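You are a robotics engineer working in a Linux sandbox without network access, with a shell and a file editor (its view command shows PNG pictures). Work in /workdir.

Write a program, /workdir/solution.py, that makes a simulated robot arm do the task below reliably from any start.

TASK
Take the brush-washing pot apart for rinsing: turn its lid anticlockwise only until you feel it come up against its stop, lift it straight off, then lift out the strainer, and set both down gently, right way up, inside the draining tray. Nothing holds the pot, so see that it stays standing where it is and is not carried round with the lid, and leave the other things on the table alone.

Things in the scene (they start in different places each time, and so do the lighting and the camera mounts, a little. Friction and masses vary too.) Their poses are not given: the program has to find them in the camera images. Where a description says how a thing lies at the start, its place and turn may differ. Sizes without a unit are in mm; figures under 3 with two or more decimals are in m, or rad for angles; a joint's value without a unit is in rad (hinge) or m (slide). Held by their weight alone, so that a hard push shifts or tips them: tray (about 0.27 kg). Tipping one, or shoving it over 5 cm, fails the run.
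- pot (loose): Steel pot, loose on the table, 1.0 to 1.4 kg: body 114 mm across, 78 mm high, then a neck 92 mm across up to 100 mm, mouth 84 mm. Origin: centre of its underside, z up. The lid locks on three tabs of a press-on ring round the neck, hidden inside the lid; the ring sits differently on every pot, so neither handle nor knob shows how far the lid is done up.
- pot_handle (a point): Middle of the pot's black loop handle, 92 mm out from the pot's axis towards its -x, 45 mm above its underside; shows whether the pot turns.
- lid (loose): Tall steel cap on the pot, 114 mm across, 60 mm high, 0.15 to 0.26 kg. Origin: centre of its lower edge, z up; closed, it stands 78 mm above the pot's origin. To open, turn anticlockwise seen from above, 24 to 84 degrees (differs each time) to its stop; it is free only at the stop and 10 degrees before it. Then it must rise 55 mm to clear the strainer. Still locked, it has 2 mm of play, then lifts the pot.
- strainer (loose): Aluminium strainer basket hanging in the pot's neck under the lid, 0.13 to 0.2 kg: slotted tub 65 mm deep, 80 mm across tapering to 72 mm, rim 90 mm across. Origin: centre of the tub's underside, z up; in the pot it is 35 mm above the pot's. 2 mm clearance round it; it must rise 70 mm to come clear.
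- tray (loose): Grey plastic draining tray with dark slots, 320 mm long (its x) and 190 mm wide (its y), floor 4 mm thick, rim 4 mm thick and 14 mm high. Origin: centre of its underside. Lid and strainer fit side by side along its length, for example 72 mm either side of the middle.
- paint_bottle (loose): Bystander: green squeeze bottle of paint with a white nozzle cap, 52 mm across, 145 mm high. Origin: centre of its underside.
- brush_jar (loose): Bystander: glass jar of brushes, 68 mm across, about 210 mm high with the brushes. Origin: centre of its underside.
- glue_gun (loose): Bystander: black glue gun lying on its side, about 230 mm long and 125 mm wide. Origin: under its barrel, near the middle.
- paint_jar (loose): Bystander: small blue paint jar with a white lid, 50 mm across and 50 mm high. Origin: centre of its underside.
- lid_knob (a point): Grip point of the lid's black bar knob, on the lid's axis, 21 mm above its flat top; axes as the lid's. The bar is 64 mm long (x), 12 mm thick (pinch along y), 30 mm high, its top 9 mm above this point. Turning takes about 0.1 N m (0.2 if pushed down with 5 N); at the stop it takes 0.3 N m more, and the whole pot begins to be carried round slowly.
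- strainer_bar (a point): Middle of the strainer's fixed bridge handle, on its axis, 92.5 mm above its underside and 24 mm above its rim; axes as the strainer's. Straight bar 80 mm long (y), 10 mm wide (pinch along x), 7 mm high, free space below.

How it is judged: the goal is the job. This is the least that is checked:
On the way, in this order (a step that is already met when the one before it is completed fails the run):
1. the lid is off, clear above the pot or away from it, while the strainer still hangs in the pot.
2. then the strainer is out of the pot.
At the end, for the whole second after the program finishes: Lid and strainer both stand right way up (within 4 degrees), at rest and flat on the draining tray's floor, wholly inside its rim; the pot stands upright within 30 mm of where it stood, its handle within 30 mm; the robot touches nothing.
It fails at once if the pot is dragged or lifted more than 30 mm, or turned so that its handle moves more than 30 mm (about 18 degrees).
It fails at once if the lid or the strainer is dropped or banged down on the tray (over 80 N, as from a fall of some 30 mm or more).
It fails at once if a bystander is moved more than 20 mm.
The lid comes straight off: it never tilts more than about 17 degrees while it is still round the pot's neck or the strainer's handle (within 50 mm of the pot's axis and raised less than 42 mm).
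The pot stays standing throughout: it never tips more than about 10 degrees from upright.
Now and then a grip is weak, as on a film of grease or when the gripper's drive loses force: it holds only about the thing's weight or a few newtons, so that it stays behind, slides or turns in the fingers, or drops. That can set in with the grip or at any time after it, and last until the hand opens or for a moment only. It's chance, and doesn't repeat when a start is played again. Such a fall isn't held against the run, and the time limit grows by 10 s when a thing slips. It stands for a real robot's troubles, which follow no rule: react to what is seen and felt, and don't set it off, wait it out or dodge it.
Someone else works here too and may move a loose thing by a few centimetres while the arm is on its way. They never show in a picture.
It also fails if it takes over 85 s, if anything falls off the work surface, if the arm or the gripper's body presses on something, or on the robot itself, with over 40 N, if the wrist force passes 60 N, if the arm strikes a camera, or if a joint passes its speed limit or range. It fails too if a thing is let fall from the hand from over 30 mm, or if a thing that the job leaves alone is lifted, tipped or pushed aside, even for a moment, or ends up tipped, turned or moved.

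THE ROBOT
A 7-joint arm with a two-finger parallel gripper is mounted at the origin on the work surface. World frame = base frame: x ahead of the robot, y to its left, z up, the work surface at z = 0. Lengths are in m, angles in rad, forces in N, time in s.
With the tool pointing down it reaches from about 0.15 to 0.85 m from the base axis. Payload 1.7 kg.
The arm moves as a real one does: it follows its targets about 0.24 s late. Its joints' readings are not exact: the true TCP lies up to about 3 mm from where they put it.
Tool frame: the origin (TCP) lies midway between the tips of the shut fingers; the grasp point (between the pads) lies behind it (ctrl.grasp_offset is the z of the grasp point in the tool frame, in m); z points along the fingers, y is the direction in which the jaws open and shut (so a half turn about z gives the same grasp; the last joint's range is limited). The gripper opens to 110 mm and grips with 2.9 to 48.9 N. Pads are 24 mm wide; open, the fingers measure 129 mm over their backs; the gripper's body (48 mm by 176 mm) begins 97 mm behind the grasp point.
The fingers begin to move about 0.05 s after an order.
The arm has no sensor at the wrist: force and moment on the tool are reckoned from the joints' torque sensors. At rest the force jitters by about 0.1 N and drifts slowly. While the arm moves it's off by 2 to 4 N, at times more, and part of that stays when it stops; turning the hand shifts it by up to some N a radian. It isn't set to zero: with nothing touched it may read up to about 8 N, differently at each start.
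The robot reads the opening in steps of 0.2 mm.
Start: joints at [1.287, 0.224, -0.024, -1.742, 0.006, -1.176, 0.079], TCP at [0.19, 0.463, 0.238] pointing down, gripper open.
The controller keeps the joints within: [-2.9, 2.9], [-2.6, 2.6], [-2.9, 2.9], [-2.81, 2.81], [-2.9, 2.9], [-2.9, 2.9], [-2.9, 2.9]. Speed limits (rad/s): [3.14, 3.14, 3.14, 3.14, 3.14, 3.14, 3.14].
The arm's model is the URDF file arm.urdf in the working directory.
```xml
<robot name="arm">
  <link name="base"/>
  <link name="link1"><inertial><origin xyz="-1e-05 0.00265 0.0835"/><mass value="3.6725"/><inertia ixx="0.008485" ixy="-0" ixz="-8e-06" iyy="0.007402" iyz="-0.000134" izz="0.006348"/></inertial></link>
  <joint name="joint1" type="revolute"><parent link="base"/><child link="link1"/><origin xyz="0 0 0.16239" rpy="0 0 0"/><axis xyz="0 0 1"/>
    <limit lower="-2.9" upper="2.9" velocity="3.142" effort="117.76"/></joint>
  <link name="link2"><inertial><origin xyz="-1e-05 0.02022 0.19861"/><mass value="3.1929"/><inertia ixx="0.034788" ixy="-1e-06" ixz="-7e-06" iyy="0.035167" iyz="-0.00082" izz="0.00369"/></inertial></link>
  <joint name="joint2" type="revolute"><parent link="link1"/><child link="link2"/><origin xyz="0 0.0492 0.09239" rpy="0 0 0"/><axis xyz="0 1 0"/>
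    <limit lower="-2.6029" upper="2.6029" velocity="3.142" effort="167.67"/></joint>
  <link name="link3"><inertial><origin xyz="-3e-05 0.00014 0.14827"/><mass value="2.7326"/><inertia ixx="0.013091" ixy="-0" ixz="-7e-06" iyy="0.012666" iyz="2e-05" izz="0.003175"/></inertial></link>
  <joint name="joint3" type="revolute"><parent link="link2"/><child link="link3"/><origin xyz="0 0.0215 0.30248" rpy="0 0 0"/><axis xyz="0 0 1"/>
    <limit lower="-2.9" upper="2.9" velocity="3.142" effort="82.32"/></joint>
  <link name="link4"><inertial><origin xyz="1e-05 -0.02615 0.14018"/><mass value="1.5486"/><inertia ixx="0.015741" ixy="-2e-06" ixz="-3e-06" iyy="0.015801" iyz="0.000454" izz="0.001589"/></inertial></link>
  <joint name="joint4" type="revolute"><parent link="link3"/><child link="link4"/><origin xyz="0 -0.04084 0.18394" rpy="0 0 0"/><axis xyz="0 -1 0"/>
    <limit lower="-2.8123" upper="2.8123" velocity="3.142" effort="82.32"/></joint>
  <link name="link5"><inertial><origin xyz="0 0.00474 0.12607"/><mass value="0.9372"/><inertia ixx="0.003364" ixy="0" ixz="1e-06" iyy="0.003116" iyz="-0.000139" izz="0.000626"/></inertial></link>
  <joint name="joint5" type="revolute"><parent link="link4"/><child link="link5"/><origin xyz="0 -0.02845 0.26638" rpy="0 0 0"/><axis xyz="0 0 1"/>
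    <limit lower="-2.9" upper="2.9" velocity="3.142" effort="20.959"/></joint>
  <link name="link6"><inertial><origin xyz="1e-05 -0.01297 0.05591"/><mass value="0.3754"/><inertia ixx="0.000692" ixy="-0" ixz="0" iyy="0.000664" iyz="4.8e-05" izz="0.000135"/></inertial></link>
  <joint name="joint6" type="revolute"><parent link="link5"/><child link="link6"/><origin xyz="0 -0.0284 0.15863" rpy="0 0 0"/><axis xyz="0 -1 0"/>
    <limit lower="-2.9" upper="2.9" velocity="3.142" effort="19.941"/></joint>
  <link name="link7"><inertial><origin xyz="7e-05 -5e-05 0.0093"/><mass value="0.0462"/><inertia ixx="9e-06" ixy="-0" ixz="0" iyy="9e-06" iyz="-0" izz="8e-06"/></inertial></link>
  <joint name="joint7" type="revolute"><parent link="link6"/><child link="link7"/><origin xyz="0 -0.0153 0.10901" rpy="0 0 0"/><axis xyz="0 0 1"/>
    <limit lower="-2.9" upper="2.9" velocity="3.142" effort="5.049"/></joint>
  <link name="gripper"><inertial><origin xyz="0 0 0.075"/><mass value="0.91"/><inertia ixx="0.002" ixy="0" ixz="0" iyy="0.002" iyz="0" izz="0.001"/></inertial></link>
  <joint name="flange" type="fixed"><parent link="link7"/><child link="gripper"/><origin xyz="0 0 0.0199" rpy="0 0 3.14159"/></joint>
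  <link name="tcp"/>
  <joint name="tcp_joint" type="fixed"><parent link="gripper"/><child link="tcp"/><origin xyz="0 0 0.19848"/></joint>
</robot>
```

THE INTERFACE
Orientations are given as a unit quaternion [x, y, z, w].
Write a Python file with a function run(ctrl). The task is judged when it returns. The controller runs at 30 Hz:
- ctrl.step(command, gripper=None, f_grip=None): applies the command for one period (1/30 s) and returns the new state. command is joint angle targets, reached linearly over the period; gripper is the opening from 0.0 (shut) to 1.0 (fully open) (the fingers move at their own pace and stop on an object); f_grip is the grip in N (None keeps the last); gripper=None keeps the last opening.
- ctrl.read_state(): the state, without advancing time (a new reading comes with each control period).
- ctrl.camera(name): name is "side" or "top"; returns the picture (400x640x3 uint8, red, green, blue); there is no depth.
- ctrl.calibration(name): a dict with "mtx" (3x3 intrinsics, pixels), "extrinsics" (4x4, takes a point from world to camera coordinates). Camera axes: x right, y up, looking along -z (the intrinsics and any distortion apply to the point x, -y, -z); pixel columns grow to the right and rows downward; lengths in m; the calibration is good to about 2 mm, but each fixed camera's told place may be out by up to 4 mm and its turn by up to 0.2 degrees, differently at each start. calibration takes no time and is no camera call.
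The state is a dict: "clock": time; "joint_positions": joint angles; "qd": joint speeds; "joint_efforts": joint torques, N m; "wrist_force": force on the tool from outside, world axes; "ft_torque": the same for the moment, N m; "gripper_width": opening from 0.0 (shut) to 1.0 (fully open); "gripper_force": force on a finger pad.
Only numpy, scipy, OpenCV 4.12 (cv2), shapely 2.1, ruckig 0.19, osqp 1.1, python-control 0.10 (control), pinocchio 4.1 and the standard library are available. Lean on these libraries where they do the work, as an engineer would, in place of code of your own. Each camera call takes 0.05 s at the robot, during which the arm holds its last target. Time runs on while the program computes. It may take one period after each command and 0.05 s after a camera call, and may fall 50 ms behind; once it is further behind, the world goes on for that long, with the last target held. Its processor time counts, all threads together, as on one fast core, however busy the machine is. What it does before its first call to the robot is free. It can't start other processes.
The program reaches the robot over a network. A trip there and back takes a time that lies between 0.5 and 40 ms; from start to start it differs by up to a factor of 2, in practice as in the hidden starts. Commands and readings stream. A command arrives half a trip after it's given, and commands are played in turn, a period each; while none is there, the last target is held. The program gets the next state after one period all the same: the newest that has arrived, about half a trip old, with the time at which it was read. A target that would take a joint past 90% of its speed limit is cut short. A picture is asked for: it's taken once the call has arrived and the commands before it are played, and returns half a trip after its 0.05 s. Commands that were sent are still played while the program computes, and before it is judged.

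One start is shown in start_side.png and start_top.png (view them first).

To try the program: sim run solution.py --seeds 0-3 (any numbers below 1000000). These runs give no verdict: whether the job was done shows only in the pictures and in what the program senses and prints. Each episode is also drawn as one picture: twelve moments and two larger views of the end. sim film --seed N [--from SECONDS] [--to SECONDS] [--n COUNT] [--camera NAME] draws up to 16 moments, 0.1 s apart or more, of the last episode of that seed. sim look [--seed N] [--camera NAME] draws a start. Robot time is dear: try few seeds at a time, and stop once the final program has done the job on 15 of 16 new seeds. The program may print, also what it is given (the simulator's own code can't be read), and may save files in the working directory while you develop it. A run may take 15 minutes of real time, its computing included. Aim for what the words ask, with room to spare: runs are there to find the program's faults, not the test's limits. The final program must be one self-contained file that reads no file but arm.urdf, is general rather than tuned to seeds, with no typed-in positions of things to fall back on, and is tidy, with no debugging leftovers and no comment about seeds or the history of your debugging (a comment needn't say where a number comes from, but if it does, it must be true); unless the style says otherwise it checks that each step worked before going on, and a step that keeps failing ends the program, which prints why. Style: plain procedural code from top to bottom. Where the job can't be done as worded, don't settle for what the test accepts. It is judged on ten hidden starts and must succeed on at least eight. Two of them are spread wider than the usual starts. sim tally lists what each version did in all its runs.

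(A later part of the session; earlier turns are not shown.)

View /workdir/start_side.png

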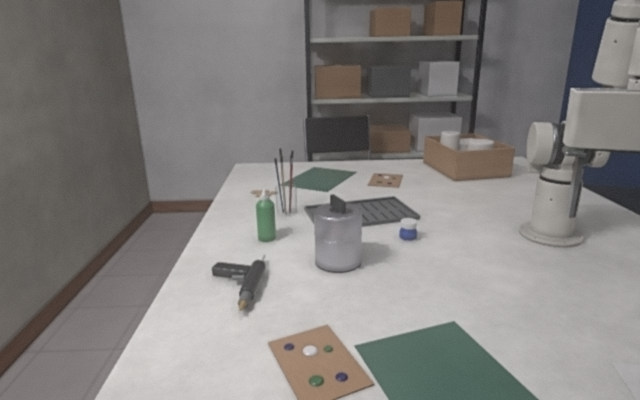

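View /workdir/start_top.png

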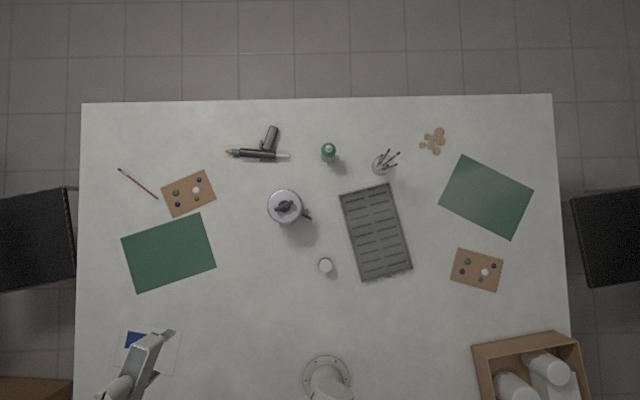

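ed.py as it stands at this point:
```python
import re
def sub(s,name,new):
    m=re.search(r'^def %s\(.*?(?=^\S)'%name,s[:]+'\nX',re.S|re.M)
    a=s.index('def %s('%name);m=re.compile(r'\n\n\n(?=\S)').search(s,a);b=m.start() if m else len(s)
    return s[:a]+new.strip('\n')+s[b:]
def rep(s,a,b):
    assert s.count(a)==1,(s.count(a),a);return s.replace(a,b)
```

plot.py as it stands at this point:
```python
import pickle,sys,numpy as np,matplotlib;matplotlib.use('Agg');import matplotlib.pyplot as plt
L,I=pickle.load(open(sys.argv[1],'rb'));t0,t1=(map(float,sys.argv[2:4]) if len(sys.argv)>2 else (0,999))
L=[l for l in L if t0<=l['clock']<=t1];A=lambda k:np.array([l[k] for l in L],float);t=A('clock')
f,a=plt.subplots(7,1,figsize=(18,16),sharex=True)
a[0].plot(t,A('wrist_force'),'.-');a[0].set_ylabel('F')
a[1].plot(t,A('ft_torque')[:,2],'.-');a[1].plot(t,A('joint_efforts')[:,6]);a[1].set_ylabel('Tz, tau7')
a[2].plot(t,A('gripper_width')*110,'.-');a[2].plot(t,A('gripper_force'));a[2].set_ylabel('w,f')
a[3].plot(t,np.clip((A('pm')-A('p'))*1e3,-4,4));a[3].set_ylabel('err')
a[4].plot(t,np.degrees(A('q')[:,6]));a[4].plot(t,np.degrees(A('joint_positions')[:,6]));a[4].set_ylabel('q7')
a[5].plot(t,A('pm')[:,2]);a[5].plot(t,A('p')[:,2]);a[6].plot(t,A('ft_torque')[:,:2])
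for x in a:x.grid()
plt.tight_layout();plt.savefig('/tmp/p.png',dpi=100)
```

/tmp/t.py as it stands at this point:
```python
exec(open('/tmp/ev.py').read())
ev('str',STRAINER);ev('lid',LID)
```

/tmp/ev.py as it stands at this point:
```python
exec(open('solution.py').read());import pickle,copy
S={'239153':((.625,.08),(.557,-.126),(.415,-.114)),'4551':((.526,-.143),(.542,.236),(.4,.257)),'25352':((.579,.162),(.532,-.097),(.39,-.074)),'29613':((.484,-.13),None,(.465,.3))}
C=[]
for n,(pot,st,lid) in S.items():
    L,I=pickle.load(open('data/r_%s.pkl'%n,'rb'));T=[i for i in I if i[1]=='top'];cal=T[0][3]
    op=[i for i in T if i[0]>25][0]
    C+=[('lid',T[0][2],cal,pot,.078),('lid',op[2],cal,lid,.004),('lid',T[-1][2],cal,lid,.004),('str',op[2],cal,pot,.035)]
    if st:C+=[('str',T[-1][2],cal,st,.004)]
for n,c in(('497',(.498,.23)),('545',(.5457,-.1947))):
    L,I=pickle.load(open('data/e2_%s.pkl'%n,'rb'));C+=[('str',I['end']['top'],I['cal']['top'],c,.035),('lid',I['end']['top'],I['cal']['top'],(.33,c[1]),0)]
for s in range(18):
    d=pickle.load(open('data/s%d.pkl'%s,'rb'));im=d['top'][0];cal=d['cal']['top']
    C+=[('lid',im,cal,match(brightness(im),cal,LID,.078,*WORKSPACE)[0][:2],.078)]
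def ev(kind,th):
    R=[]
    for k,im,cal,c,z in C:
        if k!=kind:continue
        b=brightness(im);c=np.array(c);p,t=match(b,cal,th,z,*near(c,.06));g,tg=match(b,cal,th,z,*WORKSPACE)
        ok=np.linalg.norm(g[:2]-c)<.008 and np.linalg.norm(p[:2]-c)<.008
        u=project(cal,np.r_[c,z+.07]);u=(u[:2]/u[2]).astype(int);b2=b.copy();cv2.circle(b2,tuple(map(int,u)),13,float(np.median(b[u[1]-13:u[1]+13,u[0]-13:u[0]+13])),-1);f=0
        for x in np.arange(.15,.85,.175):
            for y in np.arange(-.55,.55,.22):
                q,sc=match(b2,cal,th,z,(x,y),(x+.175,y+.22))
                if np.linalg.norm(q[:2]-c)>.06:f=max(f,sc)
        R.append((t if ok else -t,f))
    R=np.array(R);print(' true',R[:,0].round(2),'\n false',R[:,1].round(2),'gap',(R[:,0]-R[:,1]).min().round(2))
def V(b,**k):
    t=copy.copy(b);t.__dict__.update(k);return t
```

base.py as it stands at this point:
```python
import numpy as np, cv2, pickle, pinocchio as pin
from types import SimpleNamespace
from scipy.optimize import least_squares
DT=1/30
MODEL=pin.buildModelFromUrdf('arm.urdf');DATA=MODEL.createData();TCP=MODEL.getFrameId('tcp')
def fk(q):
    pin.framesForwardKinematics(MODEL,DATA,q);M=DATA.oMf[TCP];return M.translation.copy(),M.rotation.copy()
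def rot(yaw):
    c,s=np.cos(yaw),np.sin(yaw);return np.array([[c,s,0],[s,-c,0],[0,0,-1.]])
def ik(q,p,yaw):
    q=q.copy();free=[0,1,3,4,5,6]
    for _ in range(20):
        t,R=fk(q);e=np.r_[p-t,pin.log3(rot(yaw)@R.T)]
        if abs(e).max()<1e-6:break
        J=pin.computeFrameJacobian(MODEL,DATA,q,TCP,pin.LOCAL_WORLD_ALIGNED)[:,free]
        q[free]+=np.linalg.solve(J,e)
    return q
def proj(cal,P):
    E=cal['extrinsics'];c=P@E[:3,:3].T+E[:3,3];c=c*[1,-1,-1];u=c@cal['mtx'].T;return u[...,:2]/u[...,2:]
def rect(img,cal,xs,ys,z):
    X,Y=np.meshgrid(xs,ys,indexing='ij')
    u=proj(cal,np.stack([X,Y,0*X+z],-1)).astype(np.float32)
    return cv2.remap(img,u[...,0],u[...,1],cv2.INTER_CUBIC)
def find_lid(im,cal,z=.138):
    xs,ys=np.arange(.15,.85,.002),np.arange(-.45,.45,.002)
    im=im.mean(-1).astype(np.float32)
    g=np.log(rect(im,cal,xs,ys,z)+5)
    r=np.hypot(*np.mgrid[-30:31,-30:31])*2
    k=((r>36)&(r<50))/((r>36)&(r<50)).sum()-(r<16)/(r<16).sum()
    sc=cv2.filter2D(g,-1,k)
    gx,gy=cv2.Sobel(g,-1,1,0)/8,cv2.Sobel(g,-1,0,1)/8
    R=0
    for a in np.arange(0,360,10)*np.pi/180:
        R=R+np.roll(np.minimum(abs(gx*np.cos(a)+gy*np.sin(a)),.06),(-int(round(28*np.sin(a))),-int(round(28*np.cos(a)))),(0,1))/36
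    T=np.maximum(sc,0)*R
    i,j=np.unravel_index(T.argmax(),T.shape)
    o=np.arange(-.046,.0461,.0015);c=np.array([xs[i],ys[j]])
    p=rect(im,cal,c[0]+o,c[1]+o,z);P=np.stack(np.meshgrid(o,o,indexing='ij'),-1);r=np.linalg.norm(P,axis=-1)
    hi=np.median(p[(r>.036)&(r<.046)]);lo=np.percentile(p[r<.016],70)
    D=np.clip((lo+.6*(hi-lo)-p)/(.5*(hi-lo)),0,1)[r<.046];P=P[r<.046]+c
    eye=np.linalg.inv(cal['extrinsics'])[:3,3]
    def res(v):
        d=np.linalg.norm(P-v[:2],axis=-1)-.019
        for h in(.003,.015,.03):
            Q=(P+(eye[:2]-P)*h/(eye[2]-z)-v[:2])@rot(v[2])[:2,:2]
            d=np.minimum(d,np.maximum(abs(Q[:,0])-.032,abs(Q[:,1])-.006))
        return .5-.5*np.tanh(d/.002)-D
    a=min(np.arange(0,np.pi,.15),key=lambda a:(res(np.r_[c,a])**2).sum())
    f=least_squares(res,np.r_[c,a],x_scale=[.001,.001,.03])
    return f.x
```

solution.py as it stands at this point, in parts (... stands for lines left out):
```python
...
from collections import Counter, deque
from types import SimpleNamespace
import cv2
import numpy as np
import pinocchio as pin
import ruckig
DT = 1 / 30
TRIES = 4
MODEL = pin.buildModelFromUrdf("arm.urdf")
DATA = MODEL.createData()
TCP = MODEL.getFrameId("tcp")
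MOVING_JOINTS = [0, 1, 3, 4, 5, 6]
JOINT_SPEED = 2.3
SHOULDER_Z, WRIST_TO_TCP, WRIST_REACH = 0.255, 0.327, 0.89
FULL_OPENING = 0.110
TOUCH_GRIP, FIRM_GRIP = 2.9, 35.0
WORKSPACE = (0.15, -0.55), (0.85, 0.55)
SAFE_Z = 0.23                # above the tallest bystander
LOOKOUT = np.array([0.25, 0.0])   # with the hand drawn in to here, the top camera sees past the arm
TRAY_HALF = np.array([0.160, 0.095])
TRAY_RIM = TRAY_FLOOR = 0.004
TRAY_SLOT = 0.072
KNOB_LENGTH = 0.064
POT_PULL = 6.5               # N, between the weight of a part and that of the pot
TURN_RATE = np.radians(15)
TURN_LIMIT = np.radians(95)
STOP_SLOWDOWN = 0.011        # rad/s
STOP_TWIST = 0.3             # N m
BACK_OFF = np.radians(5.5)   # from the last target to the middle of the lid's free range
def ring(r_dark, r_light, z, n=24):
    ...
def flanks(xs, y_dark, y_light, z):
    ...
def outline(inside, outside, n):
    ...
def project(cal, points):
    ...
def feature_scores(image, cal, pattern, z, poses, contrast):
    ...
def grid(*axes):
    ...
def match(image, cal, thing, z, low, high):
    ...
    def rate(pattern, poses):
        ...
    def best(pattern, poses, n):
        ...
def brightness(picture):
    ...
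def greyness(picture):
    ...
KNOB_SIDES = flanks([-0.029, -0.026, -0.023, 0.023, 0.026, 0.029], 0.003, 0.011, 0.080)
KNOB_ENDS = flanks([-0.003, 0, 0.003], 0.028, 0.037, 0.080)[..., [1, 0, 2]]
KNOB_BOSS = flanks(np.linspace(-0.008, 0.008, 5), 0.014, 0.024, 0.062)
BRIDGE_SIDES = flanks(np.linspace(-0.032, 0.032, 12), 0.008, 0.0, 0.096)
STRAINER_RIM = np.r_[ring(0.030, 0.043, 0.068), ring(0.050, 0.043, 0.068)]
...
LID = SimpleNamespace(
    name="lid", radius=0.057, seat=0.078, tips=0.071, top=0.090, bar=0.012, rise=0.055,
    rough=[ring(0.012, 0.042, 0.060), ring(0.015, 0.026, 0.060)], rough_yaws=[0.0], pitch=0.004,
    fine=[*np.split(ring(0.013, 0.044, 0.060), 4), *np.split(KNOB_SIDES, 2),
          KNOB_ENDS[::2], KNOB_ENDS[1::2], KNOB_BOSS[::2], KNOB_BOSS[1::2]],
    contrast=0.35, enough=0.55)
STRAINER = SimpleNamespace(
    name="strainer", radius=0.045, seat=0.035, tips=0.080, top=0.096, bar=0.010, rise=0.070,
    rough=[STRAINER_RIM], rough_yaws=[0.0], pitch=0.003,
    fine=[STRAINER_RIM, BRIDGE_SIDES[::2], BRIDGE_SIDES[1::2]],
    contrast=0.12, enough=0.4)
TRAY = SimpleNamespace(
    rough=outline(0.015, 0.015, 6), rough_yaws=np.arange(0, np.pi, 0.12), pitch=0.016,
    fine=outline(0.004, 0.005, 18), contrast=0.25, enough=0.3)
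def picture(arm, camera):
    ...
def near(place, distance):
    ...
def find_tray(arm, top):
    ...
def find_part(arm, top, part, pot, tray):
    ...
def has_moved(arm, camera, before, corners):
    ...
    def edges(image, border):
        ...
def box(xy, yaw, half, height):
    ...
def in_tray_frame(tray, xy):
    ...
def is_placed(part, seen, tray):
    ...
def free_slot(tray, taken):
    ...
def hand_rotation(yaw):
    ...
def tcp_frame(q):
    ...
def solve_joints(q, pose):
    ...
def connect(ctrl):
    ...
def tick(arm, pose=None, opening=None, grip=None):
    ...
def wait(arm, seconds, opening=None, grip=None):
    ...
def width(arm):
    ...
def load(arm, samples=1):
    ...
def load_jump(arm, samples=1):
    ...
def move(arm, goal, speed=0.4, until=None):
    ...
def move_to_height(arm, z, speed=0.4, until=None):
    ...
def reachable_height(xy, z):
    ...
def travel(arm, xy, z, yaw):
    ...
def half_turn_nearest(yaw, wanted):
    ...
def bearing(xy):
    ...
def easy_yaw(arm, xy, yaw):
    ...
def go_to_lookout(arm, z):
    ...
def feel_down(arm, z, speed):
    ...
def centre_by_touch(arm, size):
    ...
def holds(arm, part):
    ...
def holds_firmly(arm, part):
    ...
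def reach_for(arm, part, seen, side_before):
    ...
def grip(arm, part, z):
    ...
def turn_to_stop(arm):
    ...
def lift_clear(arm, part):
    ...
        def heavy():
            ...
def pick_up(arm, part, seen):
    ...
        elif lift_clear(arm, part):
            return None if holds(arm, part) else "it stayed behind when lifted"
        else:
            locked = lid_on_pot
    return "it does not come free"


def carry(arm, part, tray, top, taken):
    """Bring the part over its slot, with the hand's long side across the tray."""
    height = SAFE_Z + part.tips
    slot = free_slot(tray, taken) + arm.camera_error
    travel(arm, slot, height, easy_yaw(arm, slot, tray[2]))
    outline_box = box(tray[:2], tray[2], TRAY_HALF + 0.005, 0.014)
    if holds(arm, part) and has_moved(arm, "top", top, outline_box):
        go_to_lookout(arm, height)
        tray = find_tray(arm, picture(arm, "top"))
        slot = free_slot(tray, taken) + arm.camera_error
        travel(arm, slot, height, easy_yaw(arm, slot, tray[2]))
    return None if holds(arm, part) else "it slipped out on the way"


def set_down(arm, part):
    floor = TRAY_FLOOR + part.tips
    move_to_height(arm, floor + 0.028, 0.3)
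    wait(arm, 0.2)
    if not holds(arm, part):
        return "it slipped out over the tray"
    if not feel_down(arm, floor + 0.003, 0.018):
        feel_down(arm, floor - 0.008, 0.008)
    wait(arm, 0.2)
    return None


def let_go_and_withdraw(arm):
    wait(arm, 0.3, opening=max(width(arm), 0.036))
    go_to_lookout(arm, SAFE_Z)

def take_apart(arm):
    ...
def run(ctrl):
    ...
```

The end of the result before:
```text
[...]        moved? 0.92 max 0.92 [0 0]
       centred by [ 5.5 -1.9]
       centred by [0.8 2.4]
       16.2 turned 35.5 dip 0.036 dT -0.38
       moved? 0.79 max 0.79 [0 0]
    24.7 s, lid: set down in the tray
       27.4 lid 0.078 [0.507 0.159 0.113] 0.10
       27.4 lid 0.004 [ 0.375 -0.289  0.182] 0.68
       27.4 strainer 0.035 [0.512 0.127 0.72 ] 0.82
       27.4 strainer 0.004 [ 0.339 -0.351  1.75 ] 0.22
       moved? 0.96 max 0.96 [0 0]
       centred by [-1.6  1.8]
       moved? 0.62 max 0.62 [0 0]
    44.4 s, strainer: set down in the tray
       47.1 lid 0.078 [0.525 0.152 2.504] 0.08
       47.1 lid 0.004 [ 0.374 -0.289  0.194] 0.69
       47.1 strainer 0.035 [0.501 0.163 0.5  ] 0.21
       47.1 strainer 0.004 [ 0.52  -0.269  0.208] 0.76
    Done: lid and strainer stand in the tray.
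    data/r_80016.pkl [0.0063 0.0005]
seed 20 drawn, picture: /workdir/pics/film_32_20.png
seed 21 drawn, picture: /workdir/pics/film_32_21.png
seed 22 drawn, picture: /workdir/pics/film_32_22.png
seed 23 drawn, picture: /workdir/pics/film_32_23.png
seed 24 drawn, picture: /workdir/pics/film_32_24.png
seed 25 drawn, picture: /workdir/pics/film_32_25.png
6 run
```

```bash
cd /workdir; python - <<'E'
from ed import *
s=open('solution.py').read()
s=sub(s,'carry','''
def carry(arm, part, tray, top, taken):
    """Bring the part to just above its slot, with the hand's long side across the tray."""
    high, low = SAFE_Z + part.tips, TRAY_FLOOR + part.tips + 0.03
    for last_chance in (False, False, True):
        slot = free_slot(tray, taken) + arm.camera_error
        edge = box(tray[:2], tray[2], TRAY_HALF + 0.005, 0.014)
        for z in (high, low):
            if z == high:
                travel(arm, slot, high, easy_yaw(arm, slot, tray[2]))
            else:
                move_to_height(arm, low, 0.3)
                wait(arm, 0.1)
            if not holds(arm, part):
                return "it slipped out on the way"
            if not last_chance and has_moved(arm, "top", top, edge):
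                break
        else:
            return None
        go_to_lookout(arm, high)
        top = picture(arm, "top")
        tray = find_tray(arm, top)
''')
s=sub(s,'carry','''
def carry(arm, part, tray, top, taken):
    """Bring the part to just above its slot, with the hand's long side across the tray.

    If the tray turns out to have been moved, before or after coming down, it is found again.
    """
    high, low = SAFE_Z + part.tips, TRAY_FLOOR + part.tips + 0.03
    for looks_left in (2, 1, 0):
        slot = free_slot(tray, taken) + arm.camera_error
        edge = box(tray[:2], tray[2], TRAY_HALF + 0.005, 0.014)
        travel(arm, slot, high, easy_yaw(arm, slot, tray[2]))
        if not holds(arm, part):
            return "it slipped out on the way"
        if not (looks_left and has_moved(arm, "top", top, edge)):
            move_to_height(arm, low, 0.3)
            wait(arm, 0.1)
            if not (looks_left and has_moved(arm, "top", top, edge)):
                return None
        go_to_lookout(arm, high)
        top = picture(arm, "top")
        tray = find_tray(arm, top)
''')
s=sub(s,'set_down','''
def set_down(arm, part):
    floor = TRAY_FLOOR + part.tips
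    wait(arm, 0.15)
    if not holds(arm, part):
        return "it slipped out over the tray"
    if not feel_down(arm, floor + 0.003, 0.018):
        feel_down(arm, floor - 0.008, 0.008)
    wait(arm, 0.2)
    return None
''')
open('solution.py','w').write(s)
E
cat > injA.py <<'E'
exec(open('dev.py').read())
# drop each part once, part-way between pot and tray
_t3,_carry=tick,carry;ST={'from':None,'done':set(),'n':0}
def carry(arm,part,*a):
    if part.name not in ST['done']:ST['from']=arm.pose[:2].copy();ST['done'].add(part.name)
    return _carry(arm,part,*a)
def tick(arm,pose=None,opening=None,grip=None):
    if ST['from'] is not None and np.linalg.norm(L[-1]['pm'][:2]-ST['from'])>.10:ST['from']=None;ST['n']=6;print('   DROP',arm.state['clock'])
    if ST['n']:ST['n']-=1;opening=.02 if ST['n'] else 0.
    _t3(arm,pose,opening,grip)
E
cat > injB.py <<'E'
exec(open('dev.py').read())
# weak drive during the turn, lid left behind on lifting, then lid put on the rim
_t3,_fs=tick,free_slot;ST={'turn':0,'left':False,'n':0,'fs':0}
def free_slot(tray,taken):
    s=_fs(tray,taken);ST['fs']+=1
    return s+(s-tray[:2])*.55 if ST['fs']==1 else s
def tick(arm,pose=None,opening=None,grip=None):
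    if pose is not None and arm.state['gripper_force']>20:
        if abs(pose[3]-arm.pose[3]-TURN_RATE*DT)<1e-9:
            ST['turn']+=1
            if ST['turn']==30:grip=2.9;print('   WEAK')
        if not ST['left'] and L[-1]['pm'][2]>.16:ST['left']=True;ST['n']=25;print('   LEFT')
    if ST['n']:ST['n']-=1;opening=.015 if ST['n'] else 0.
    _t3(arm,pose,opening,grip)
E
sim run injA.py --seeds 16 > /tmp/o.txt;sim run injB.py --seeds 7 >> /tmp/o.txt; cat /tmp/o.txt
```

```text
seed 16: stopped at 27.53 s: the force at the wrist passed 60 N (27.53 s, 0.1 s of it while the program computed)
  peaks (forces smoothed over 0.04 s; joint_speed as a share of its limit): {'wrist_N': 61.39, 'joint_speed': 0.66}
  printed:
       0.0 tray 0.0 [0.608 0.189 0.175] 0.89
       0.0 lid 0.078 [ 0.483 -0.321  0.226] 0.99
       moved? 0.89 max 0.89 [0 0]
       centred by [4.9 1.1]
       centred by [ 0.1 -0.2]
       18.6 turned 69.0 dip 0.028 dT -0.44
       DROP 22.3667
    23.4 s, lid: it slipped out on the way
       25.2 tray 0.0 [0.607 0.189 0.176] 0.89
       25.2 lid 0.078 [ 0.503 -0.326  1.27 ] 0.05
       25.2 lid 0.004 [0.483 0.092 1.242] 0.06
       25.2 lid 0.0 [ 0.246 -0.062  0.895] 0.60
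seed 16 drawn, picture: /workdir/pics/film_33_16.png
1 run
seed 7: ran (87.64 s, 0.49 s of it while the program computed)
  peaks (forces smoothed over 0.04 s; joint_speed as a share of its limit): {'wrist_N': 11.63, 'joint_speed': 0.62}
  printed:
       0.0 tray 0.0 [0.455 0.228 0.176] 0.86
       0.0 lid 0.078 [ 0.596 -0.135  1.876] 0.79
       moved? 0.88 max 0.88 [0 0]
       centred by [0. 0.]
       centred by [3.8 1.2]
       WEAK
       14.2 turned 9.5 dip -0.002 dT -0.02
       16.9 HEAVY
       20.4 turned 38.0 dip 0.016 dT -0.38
       21.6 HEAVY
       22.6 turned 0.5 dip 0.046 dT -0.42
       LEFT
    24.8 s, lid: it stayed behind when lifted
       27.1 tray 0.0 [0.455 0.228 0.174] 0.86
       27.1 lid 0.078 [ 0.595 -0.135  2.702] 0.81
       27.1 lid 0.004 [0.584 0.299 2.206] -0.00
       27.1 lid 0.0 [ 0.599 -0.144  2.702] 0.81
       moved? 0.86 max 0.86 [0 0]
       centred by [-0.5  0.3]
       centred by [0.3 0.6]
       moved? 0.88 max 0.88 [0 0]
       moved? 0.73 max 0.73 [0 0]
    45.6 s, lid: set down in the tray
       48.1 tray 0.0 [0.459 0.228 0.173] 0.68
       48.1 lid 0.078 [ 0.602 -0.165  0.287] 0.40
       48.1 lid 0.004 [0.353 0.207 0.157] 0.96
       48.1 lid 0.0 [0.352 0.208 0.15 ] 0.96
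       moved? 0.98 max 0.98 [0 0]
       centred by [-0.2  1.4]
       moved? 0.69 max 0.69 [0 0]
       moved? 0.62 max 0.62 [0 0]
    64.0 s, lid: set down in the tray
       66.5 tray 0.0 [0.456 0.229 0.164] 0.93
       66.5 lid 0.078 [ 0.602 -0.165  0.288] 0.40
       66.5 lid 0.004 [0.385 0.212 0.169] 0.96
       66.5 lid 0.0 [0.384 0.212 0.174] 0.96
       66.5 strainer 0.035 [ 0.598 -0.135  2.481] 0.88
       66.5 strainer 0.004 [0.393 0.209 2.797] 0.15
       66.5 strainer 0.0 [ 0.6   -0.137  2.516] 0.92
       moved? 0.88 max 0.88 [0 0]
       centred by [-0.8 -1.1]
       moved? 0.85 max 0.85 [0 0]
       moved? 0.82 max 0.82 [0 0]
    83.2 s, strainer: set down in the tray
    data/r_71417.pkl [0.0038 0.0012]
       85.9 tray 0.0 [0.456 0.229 0.158] 0.92
       85.9 lid 0.078 [ 0.608 -0.155  0.781] 0.11
       85.9 lid 0.004 [0.385 0.212 0.169] 0.96
       85.9 lid 0.0 [0.384 0.212 0.17 ] 0.96
       85.9 strainer 0.035 [ 0.556 -0.125  1.626] 0.18
       85.9 strainer 0.004 [0.528 0.238 0.13 ] 0.90
       85.9 strainer 0.0 [0.528 0.238 0.238] 0.91
    Done: lid and strainer stand in the tray.
    data/r_71417.pkl [0.0038 0.0012]
seed 7 drawn, picture: /workdir/pics/film_34_7.png
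1 run
```

View /workdir/pics/film_33_16.png

```bash
cd /workdir; python plot.py data/r_71417.pkl 10 26; sim film --seed 16 --from 22.2 --to 23.7 --n 16 --camera side
```

View /tmp/p.png

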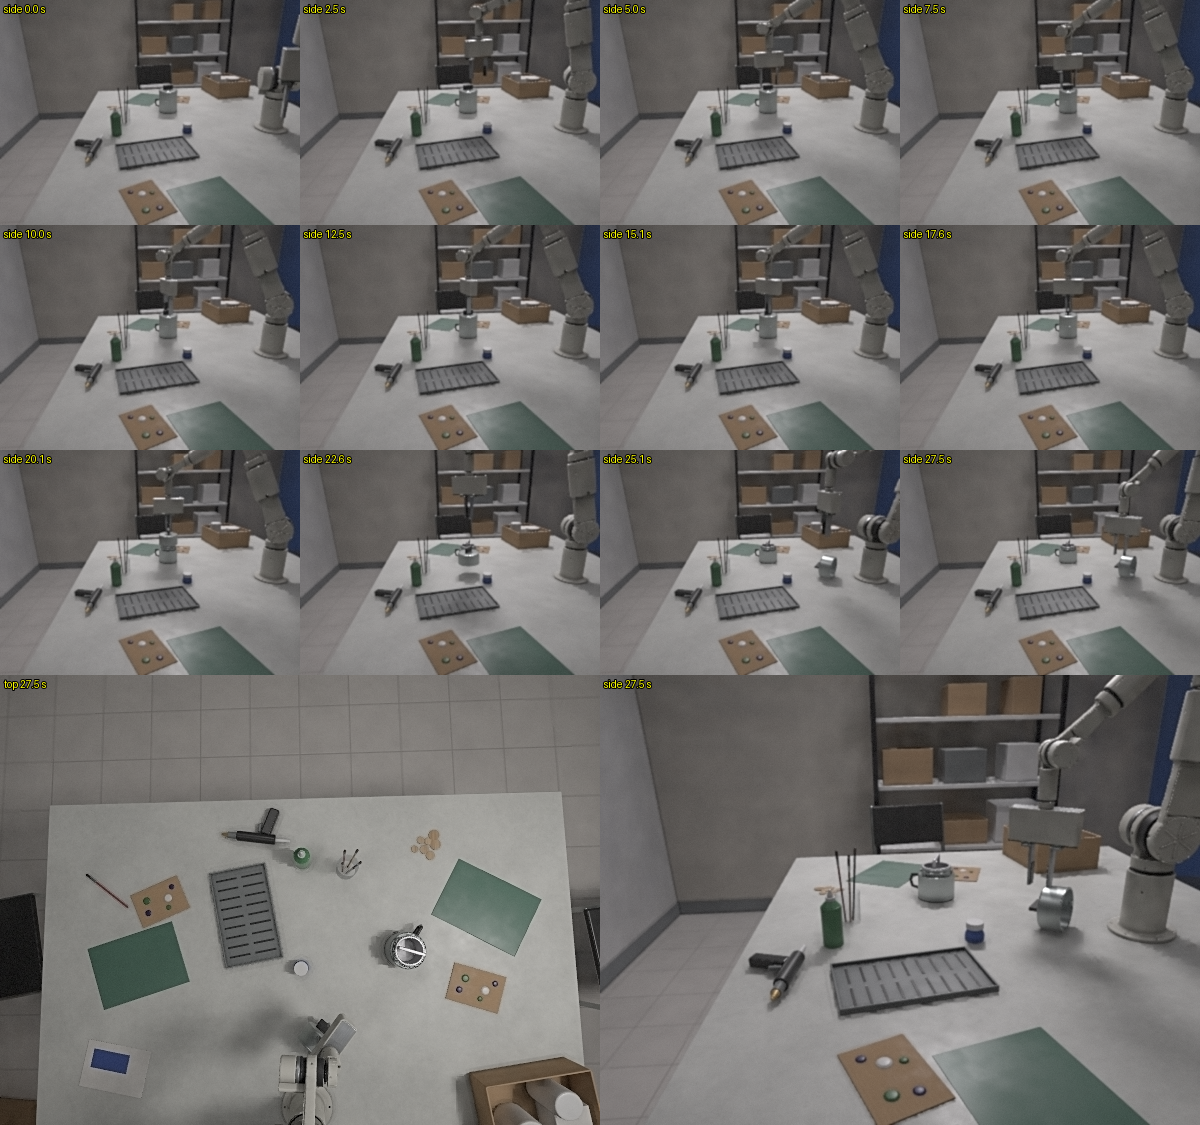

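```text
picture: /workdir/pics/part_1_16.png
```

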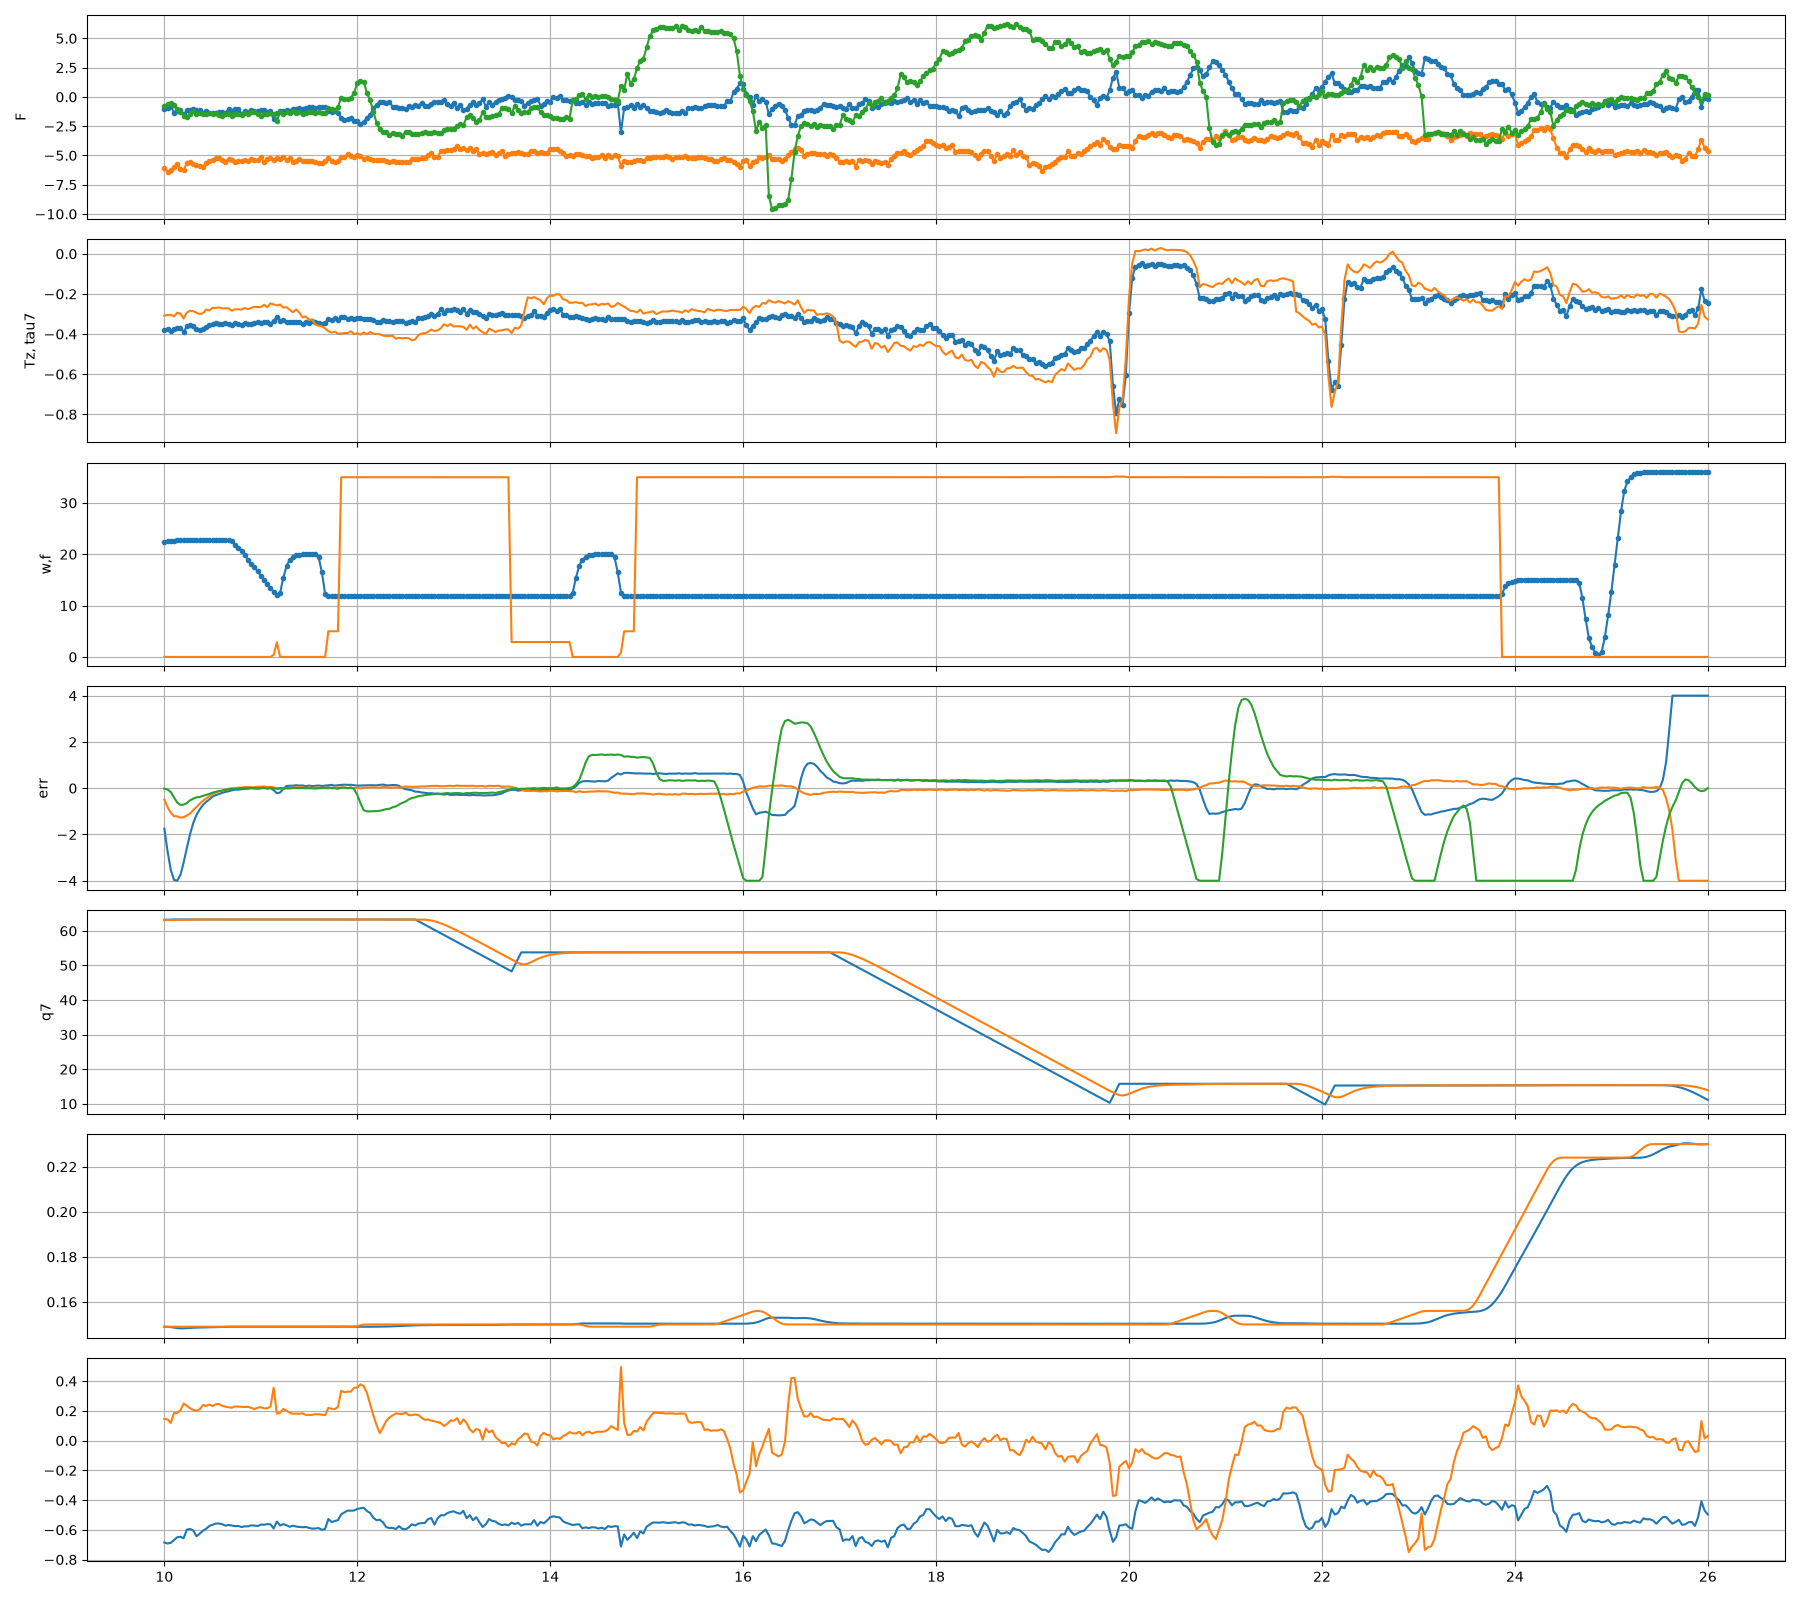

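View /workdir/pics/part_1_16.png

```bash
cd /workdir; cat > scan.py <<'E'
import pickle,glob,numpy as np,sys,os
for n in sys.argv[1:] or sorted(glob.glob('data/r_*.pkl'),key=os.path.getmtime):
    L,I=pickle.load(open(n,'rb'));A=lambda k:np.array([l[k] for l in L],float)
    g=A('gripper_force');t=A('clock');z=A('pm')[:,2];F=A('wrist_force')[:,2];w=A('gripper_width')*110
    on=g>6;e=np.flatnonzero(np.diff(on.astype(int)));o=[]
    for a,b in zip(e[::2],e[1::2]):
        o.append('[%.0f-%.0f z%.1f F%.1f gmin%.0f w%.1f-%.1f]'%(t[a],t[b],z[b-2]*1e3,F[b-12:b].max()-F[b-25],g[a+2:b].min(),w[a+2:b].min(),w[a+2:b].max()))
    print(n,*o)
E
python scan.py; sim tally
```

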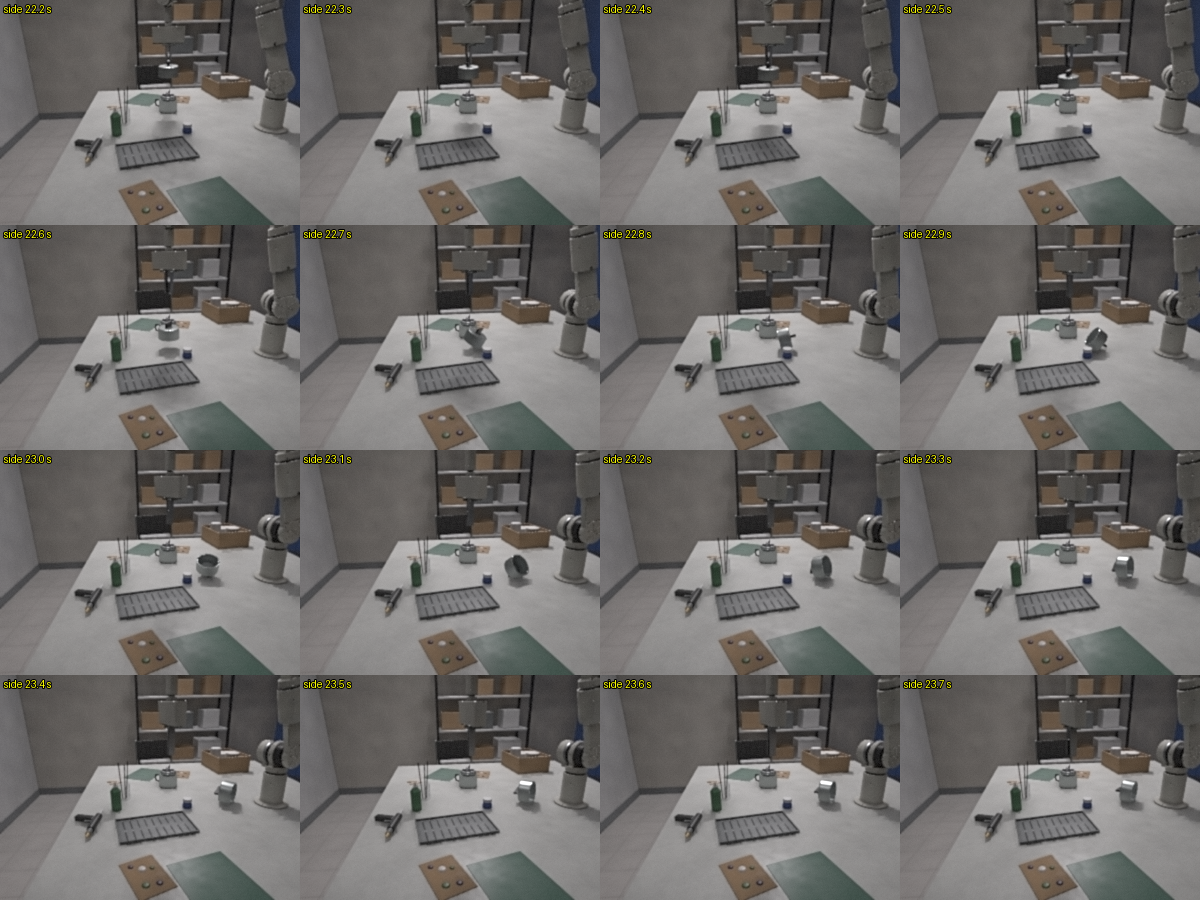

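```text
data/r_239153.pkl [11-23 z75.2 F10.7 gmin35 w11.9-11.9] [33-41 z83.5 F10.6 gmin35 w9.6-9.6]
data/r_4551.pkl [13-28 z74.9 F12.6 gmin35 w11.9-11.9] [37-46 z83.6 F11.6 gmin35 w9.6-9.6]
data/r_25352.pkl [11-25 z75.1 F16.9 gmin35 w11.9-11.9] [34-44 z83.7 F10.9 gmin35 w9.6-9.6]
data/r_29613.pkl [12-27 z74.7 F9.1 gmin35 w11.9-11.9]
data/r_139492.pkl [11-25 z74.9 F9.8 gmin35 w11.9-11.9] [35-44 z83.4 F10.3 gmin35 w9.6-9.6]
data/r_248343.pkl [13-26 z74.7 F12.2 gmin35 w11.9-11.9] [37-46 z83.7 F9.7 gmin35 w9.6-9.6]
data/r_87139.pkl [10-24 z74.5 F9.0 gmin35 w11.9-11.9] [35-44 z83.6 F8.6 gmin35 w9.6-9.6]
data/r_197169.pkl [11-27 z75.1 F11.5 gmin35 w11.9-11.9] [36-45 z83.8 F9.4 gmin35 w9.6-9.6]
data/r_80016.pkl [12-25 z74.9 F10.7 gmin35 w11.9-11.9] [35-44 z84.0 F10.1 gmin35 w9.6-9.6]
data/r_19816.pkl [13-29 z74.8 F15.4 gmin35 w11.9-11.9] [39-48 z83.8 F8.4 gmin35 w9.6-9.6]
data/r_71417.pkl [12-14 z149.9 F2.1 gmin35 w11.9-11.9] [15-24 z159.0 F-3.9 gmin35 w11.9-11.9] [37-46 z89.4 F11.0 gmin13 w11.7-11.9] [55-64 z70.2 F13.1 gmin35 w11.9-11.9] [73-83 z83.0 F6.4 gmin35 w9.6-9.6]
version 1, grab.py: 2 runs, on seeds 0-1; peak wrist force 0 N, highest fall 0 mm, largest shift of a thing to be left alone 0 mm
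version 2, grab.py: 16 runs, on seeds 2-17; peak wrist force 0 N, highest fall 0 mm, largest shift of a thing to be left alone 0 mm
version 3, exp1.py: 1 runs, on seeds 3; peak wrist force 8 N, highest fall 0 mm, largest shift of a thing to be left alone 0 mm
version 4, exp2.py: 2 runs, on seeds 8-9; peak wrist force 46 N, highest fall 0 mm, largest shift of a thing to be left alone 1 mm
version 5, dev.py: 2 runs, on seeds 5-6; peak wrist force 15 N, highest fall 0 mm, largest shift of a thing to be left alone 0 mm
version 6, dev.py: 9 runs, on seeds 3-5,20-25; peak wrist force 14 N, highest fall 0 mm, largest shift of a thing to be left alone 0 mm
version 7, injA.py: 1 runs, on seeds 16; peak wrist force 61 N, highest fall 178 mm, largest shift of a thing to be left alone 0 mm
version 8, injB.py: 1 runs, on seeds 7; peak wrist force 12 N, highest fall 4 mm, largest shift of a thing to be left alone 0 mm
The program as it stands hasn't run.
```

```bash
cd /workdir; cat > /tmp/t.py <<'E'
exec(open('/tmp/ev.py').read())
for n,c in(('80016',(.375,-.289)),('87139',(.537,-.196))):
    L,I=pickle.load(open('data/r_%s.pkl'%n,'rb'));T=[i for i in I if i[1]=='top'];C.append(('lid',T[-1][2],T[0][3],c,.004))
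for z,yl,e,bl in((.075,.013,.039,.025),(.077,.012,.039,.026)):
  bf=flanks([-.029,-.026,-.023,.023,.026,.029],.002,yl,z);en=flanks([-.003,0,.003],.027,e,z)[...,[1,0,2]];bo=flanks(np.linspace(-.008,.008,5),.013,bl,.062)
  th=V(LID,contrast=.4,fine=[*np.split(ring(.013,.044,.06),4),bf[:6],bf[6:],en[::2],en[1::2],bo[::2],bo[1::2]])
  ev('lid',th)
  exec(open('base.py').read().split('def proj')[1].join(['def proj','']),G:=dict(globals(),least_squares=__import__('scipy.optimize').optimize.least_squares,rot=hand_rotation))
  R=[]
  for s in range(18):
    d=pickle.load(open('data/s%d.pkl'%s,'rb'));im=d['top'][0];cal=d['cal']['top'];p=match(brightness(im),cal,th,.078,*WORKSPACE)[0];f=G['find_lid'](im,cal)
    R.append([*((p-f)[:2]*1e3),np.degrees((p[2]-f[2]+1.57)%np.pi-1.57)])
  print(np.std(R,0).round(1),np.abs(R).max(0).round(1))
R=[]
for s in range(18):
    d=pickle.load(open('data/s%d.pkl'%s,'rb'));im=d['top'][0];cal=d['cal']['top'];p=match(brightness(im),cal,LID,.078,*WORKSPACE)[0];f=G['find_lid'](im,cal)
    R.append([*((p-f)[:2]*1e3),np.degrees((p[2]-f[2]+1.57)%np.pi-1.57)])
print(np.std(R,0).round(1),np.abs(R).max(0).round(1))
E
OMP_NUM_THREADS=1 python /tmp/t.py
```

```text
 true [0.89 0.92 0.92 0.94 0.94 0.95 0.9  0.96 0.96 0.95 0.99 0.99 0.93 0.94
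 0.94 0.86 0.97 0.95 0.9  0.95 0.89 0.81 0.95 0.9  0.71 0.89 0.93 0.9
 0.93 0.83 0.99 0.82 0.69 0.8 ] 
 false [0.31 0.46 0.44 0.48 0.51 0.57 0.53 0.49 0.55 0.49 0.62 0.6  0.53 0.54
 0.48 0.43 0.53 0.44 0.53 0.47 0.3  0.57 0.56 0.55 0.52 0.54 0.45 0.5
 0.4  0.6  0.59 0.42 0.47 0.41] gap 0.19
[1.  1.4 1.9] [2.  3.1 4.7]
 true [0.88 0.92 0.92 0.94 0.93 0.93 0.89 0.96 0.96 0.94 0.98 0.98 0.93 0.92
 0.94 0.84 0.97 0.95 0.88 0.94 0.88 0.8  0.95 0.9  0.69 0.87 0.93 0.9
 0.93 0.83 0.99 0.83 0.67 0.79] 
 false [0.26 0.46 0.45 0.55 0.57 0.62 0.53 0.49 0.54 0.54 0.62 0.68 0.45 0.53
 0.47 0.57 0.53 0.52 0.53 0.5  0.27 0.58 0.57 0.55 0.52 0.54 0.46 0.52
 0.63 0.6  0.58 0.45 0.49 0.56] gap 0.17
[1.  1.2 1.8] [1.9 2.6 4.6]
[1.  1.  1.6] [1.9 1.9 3.2]
```

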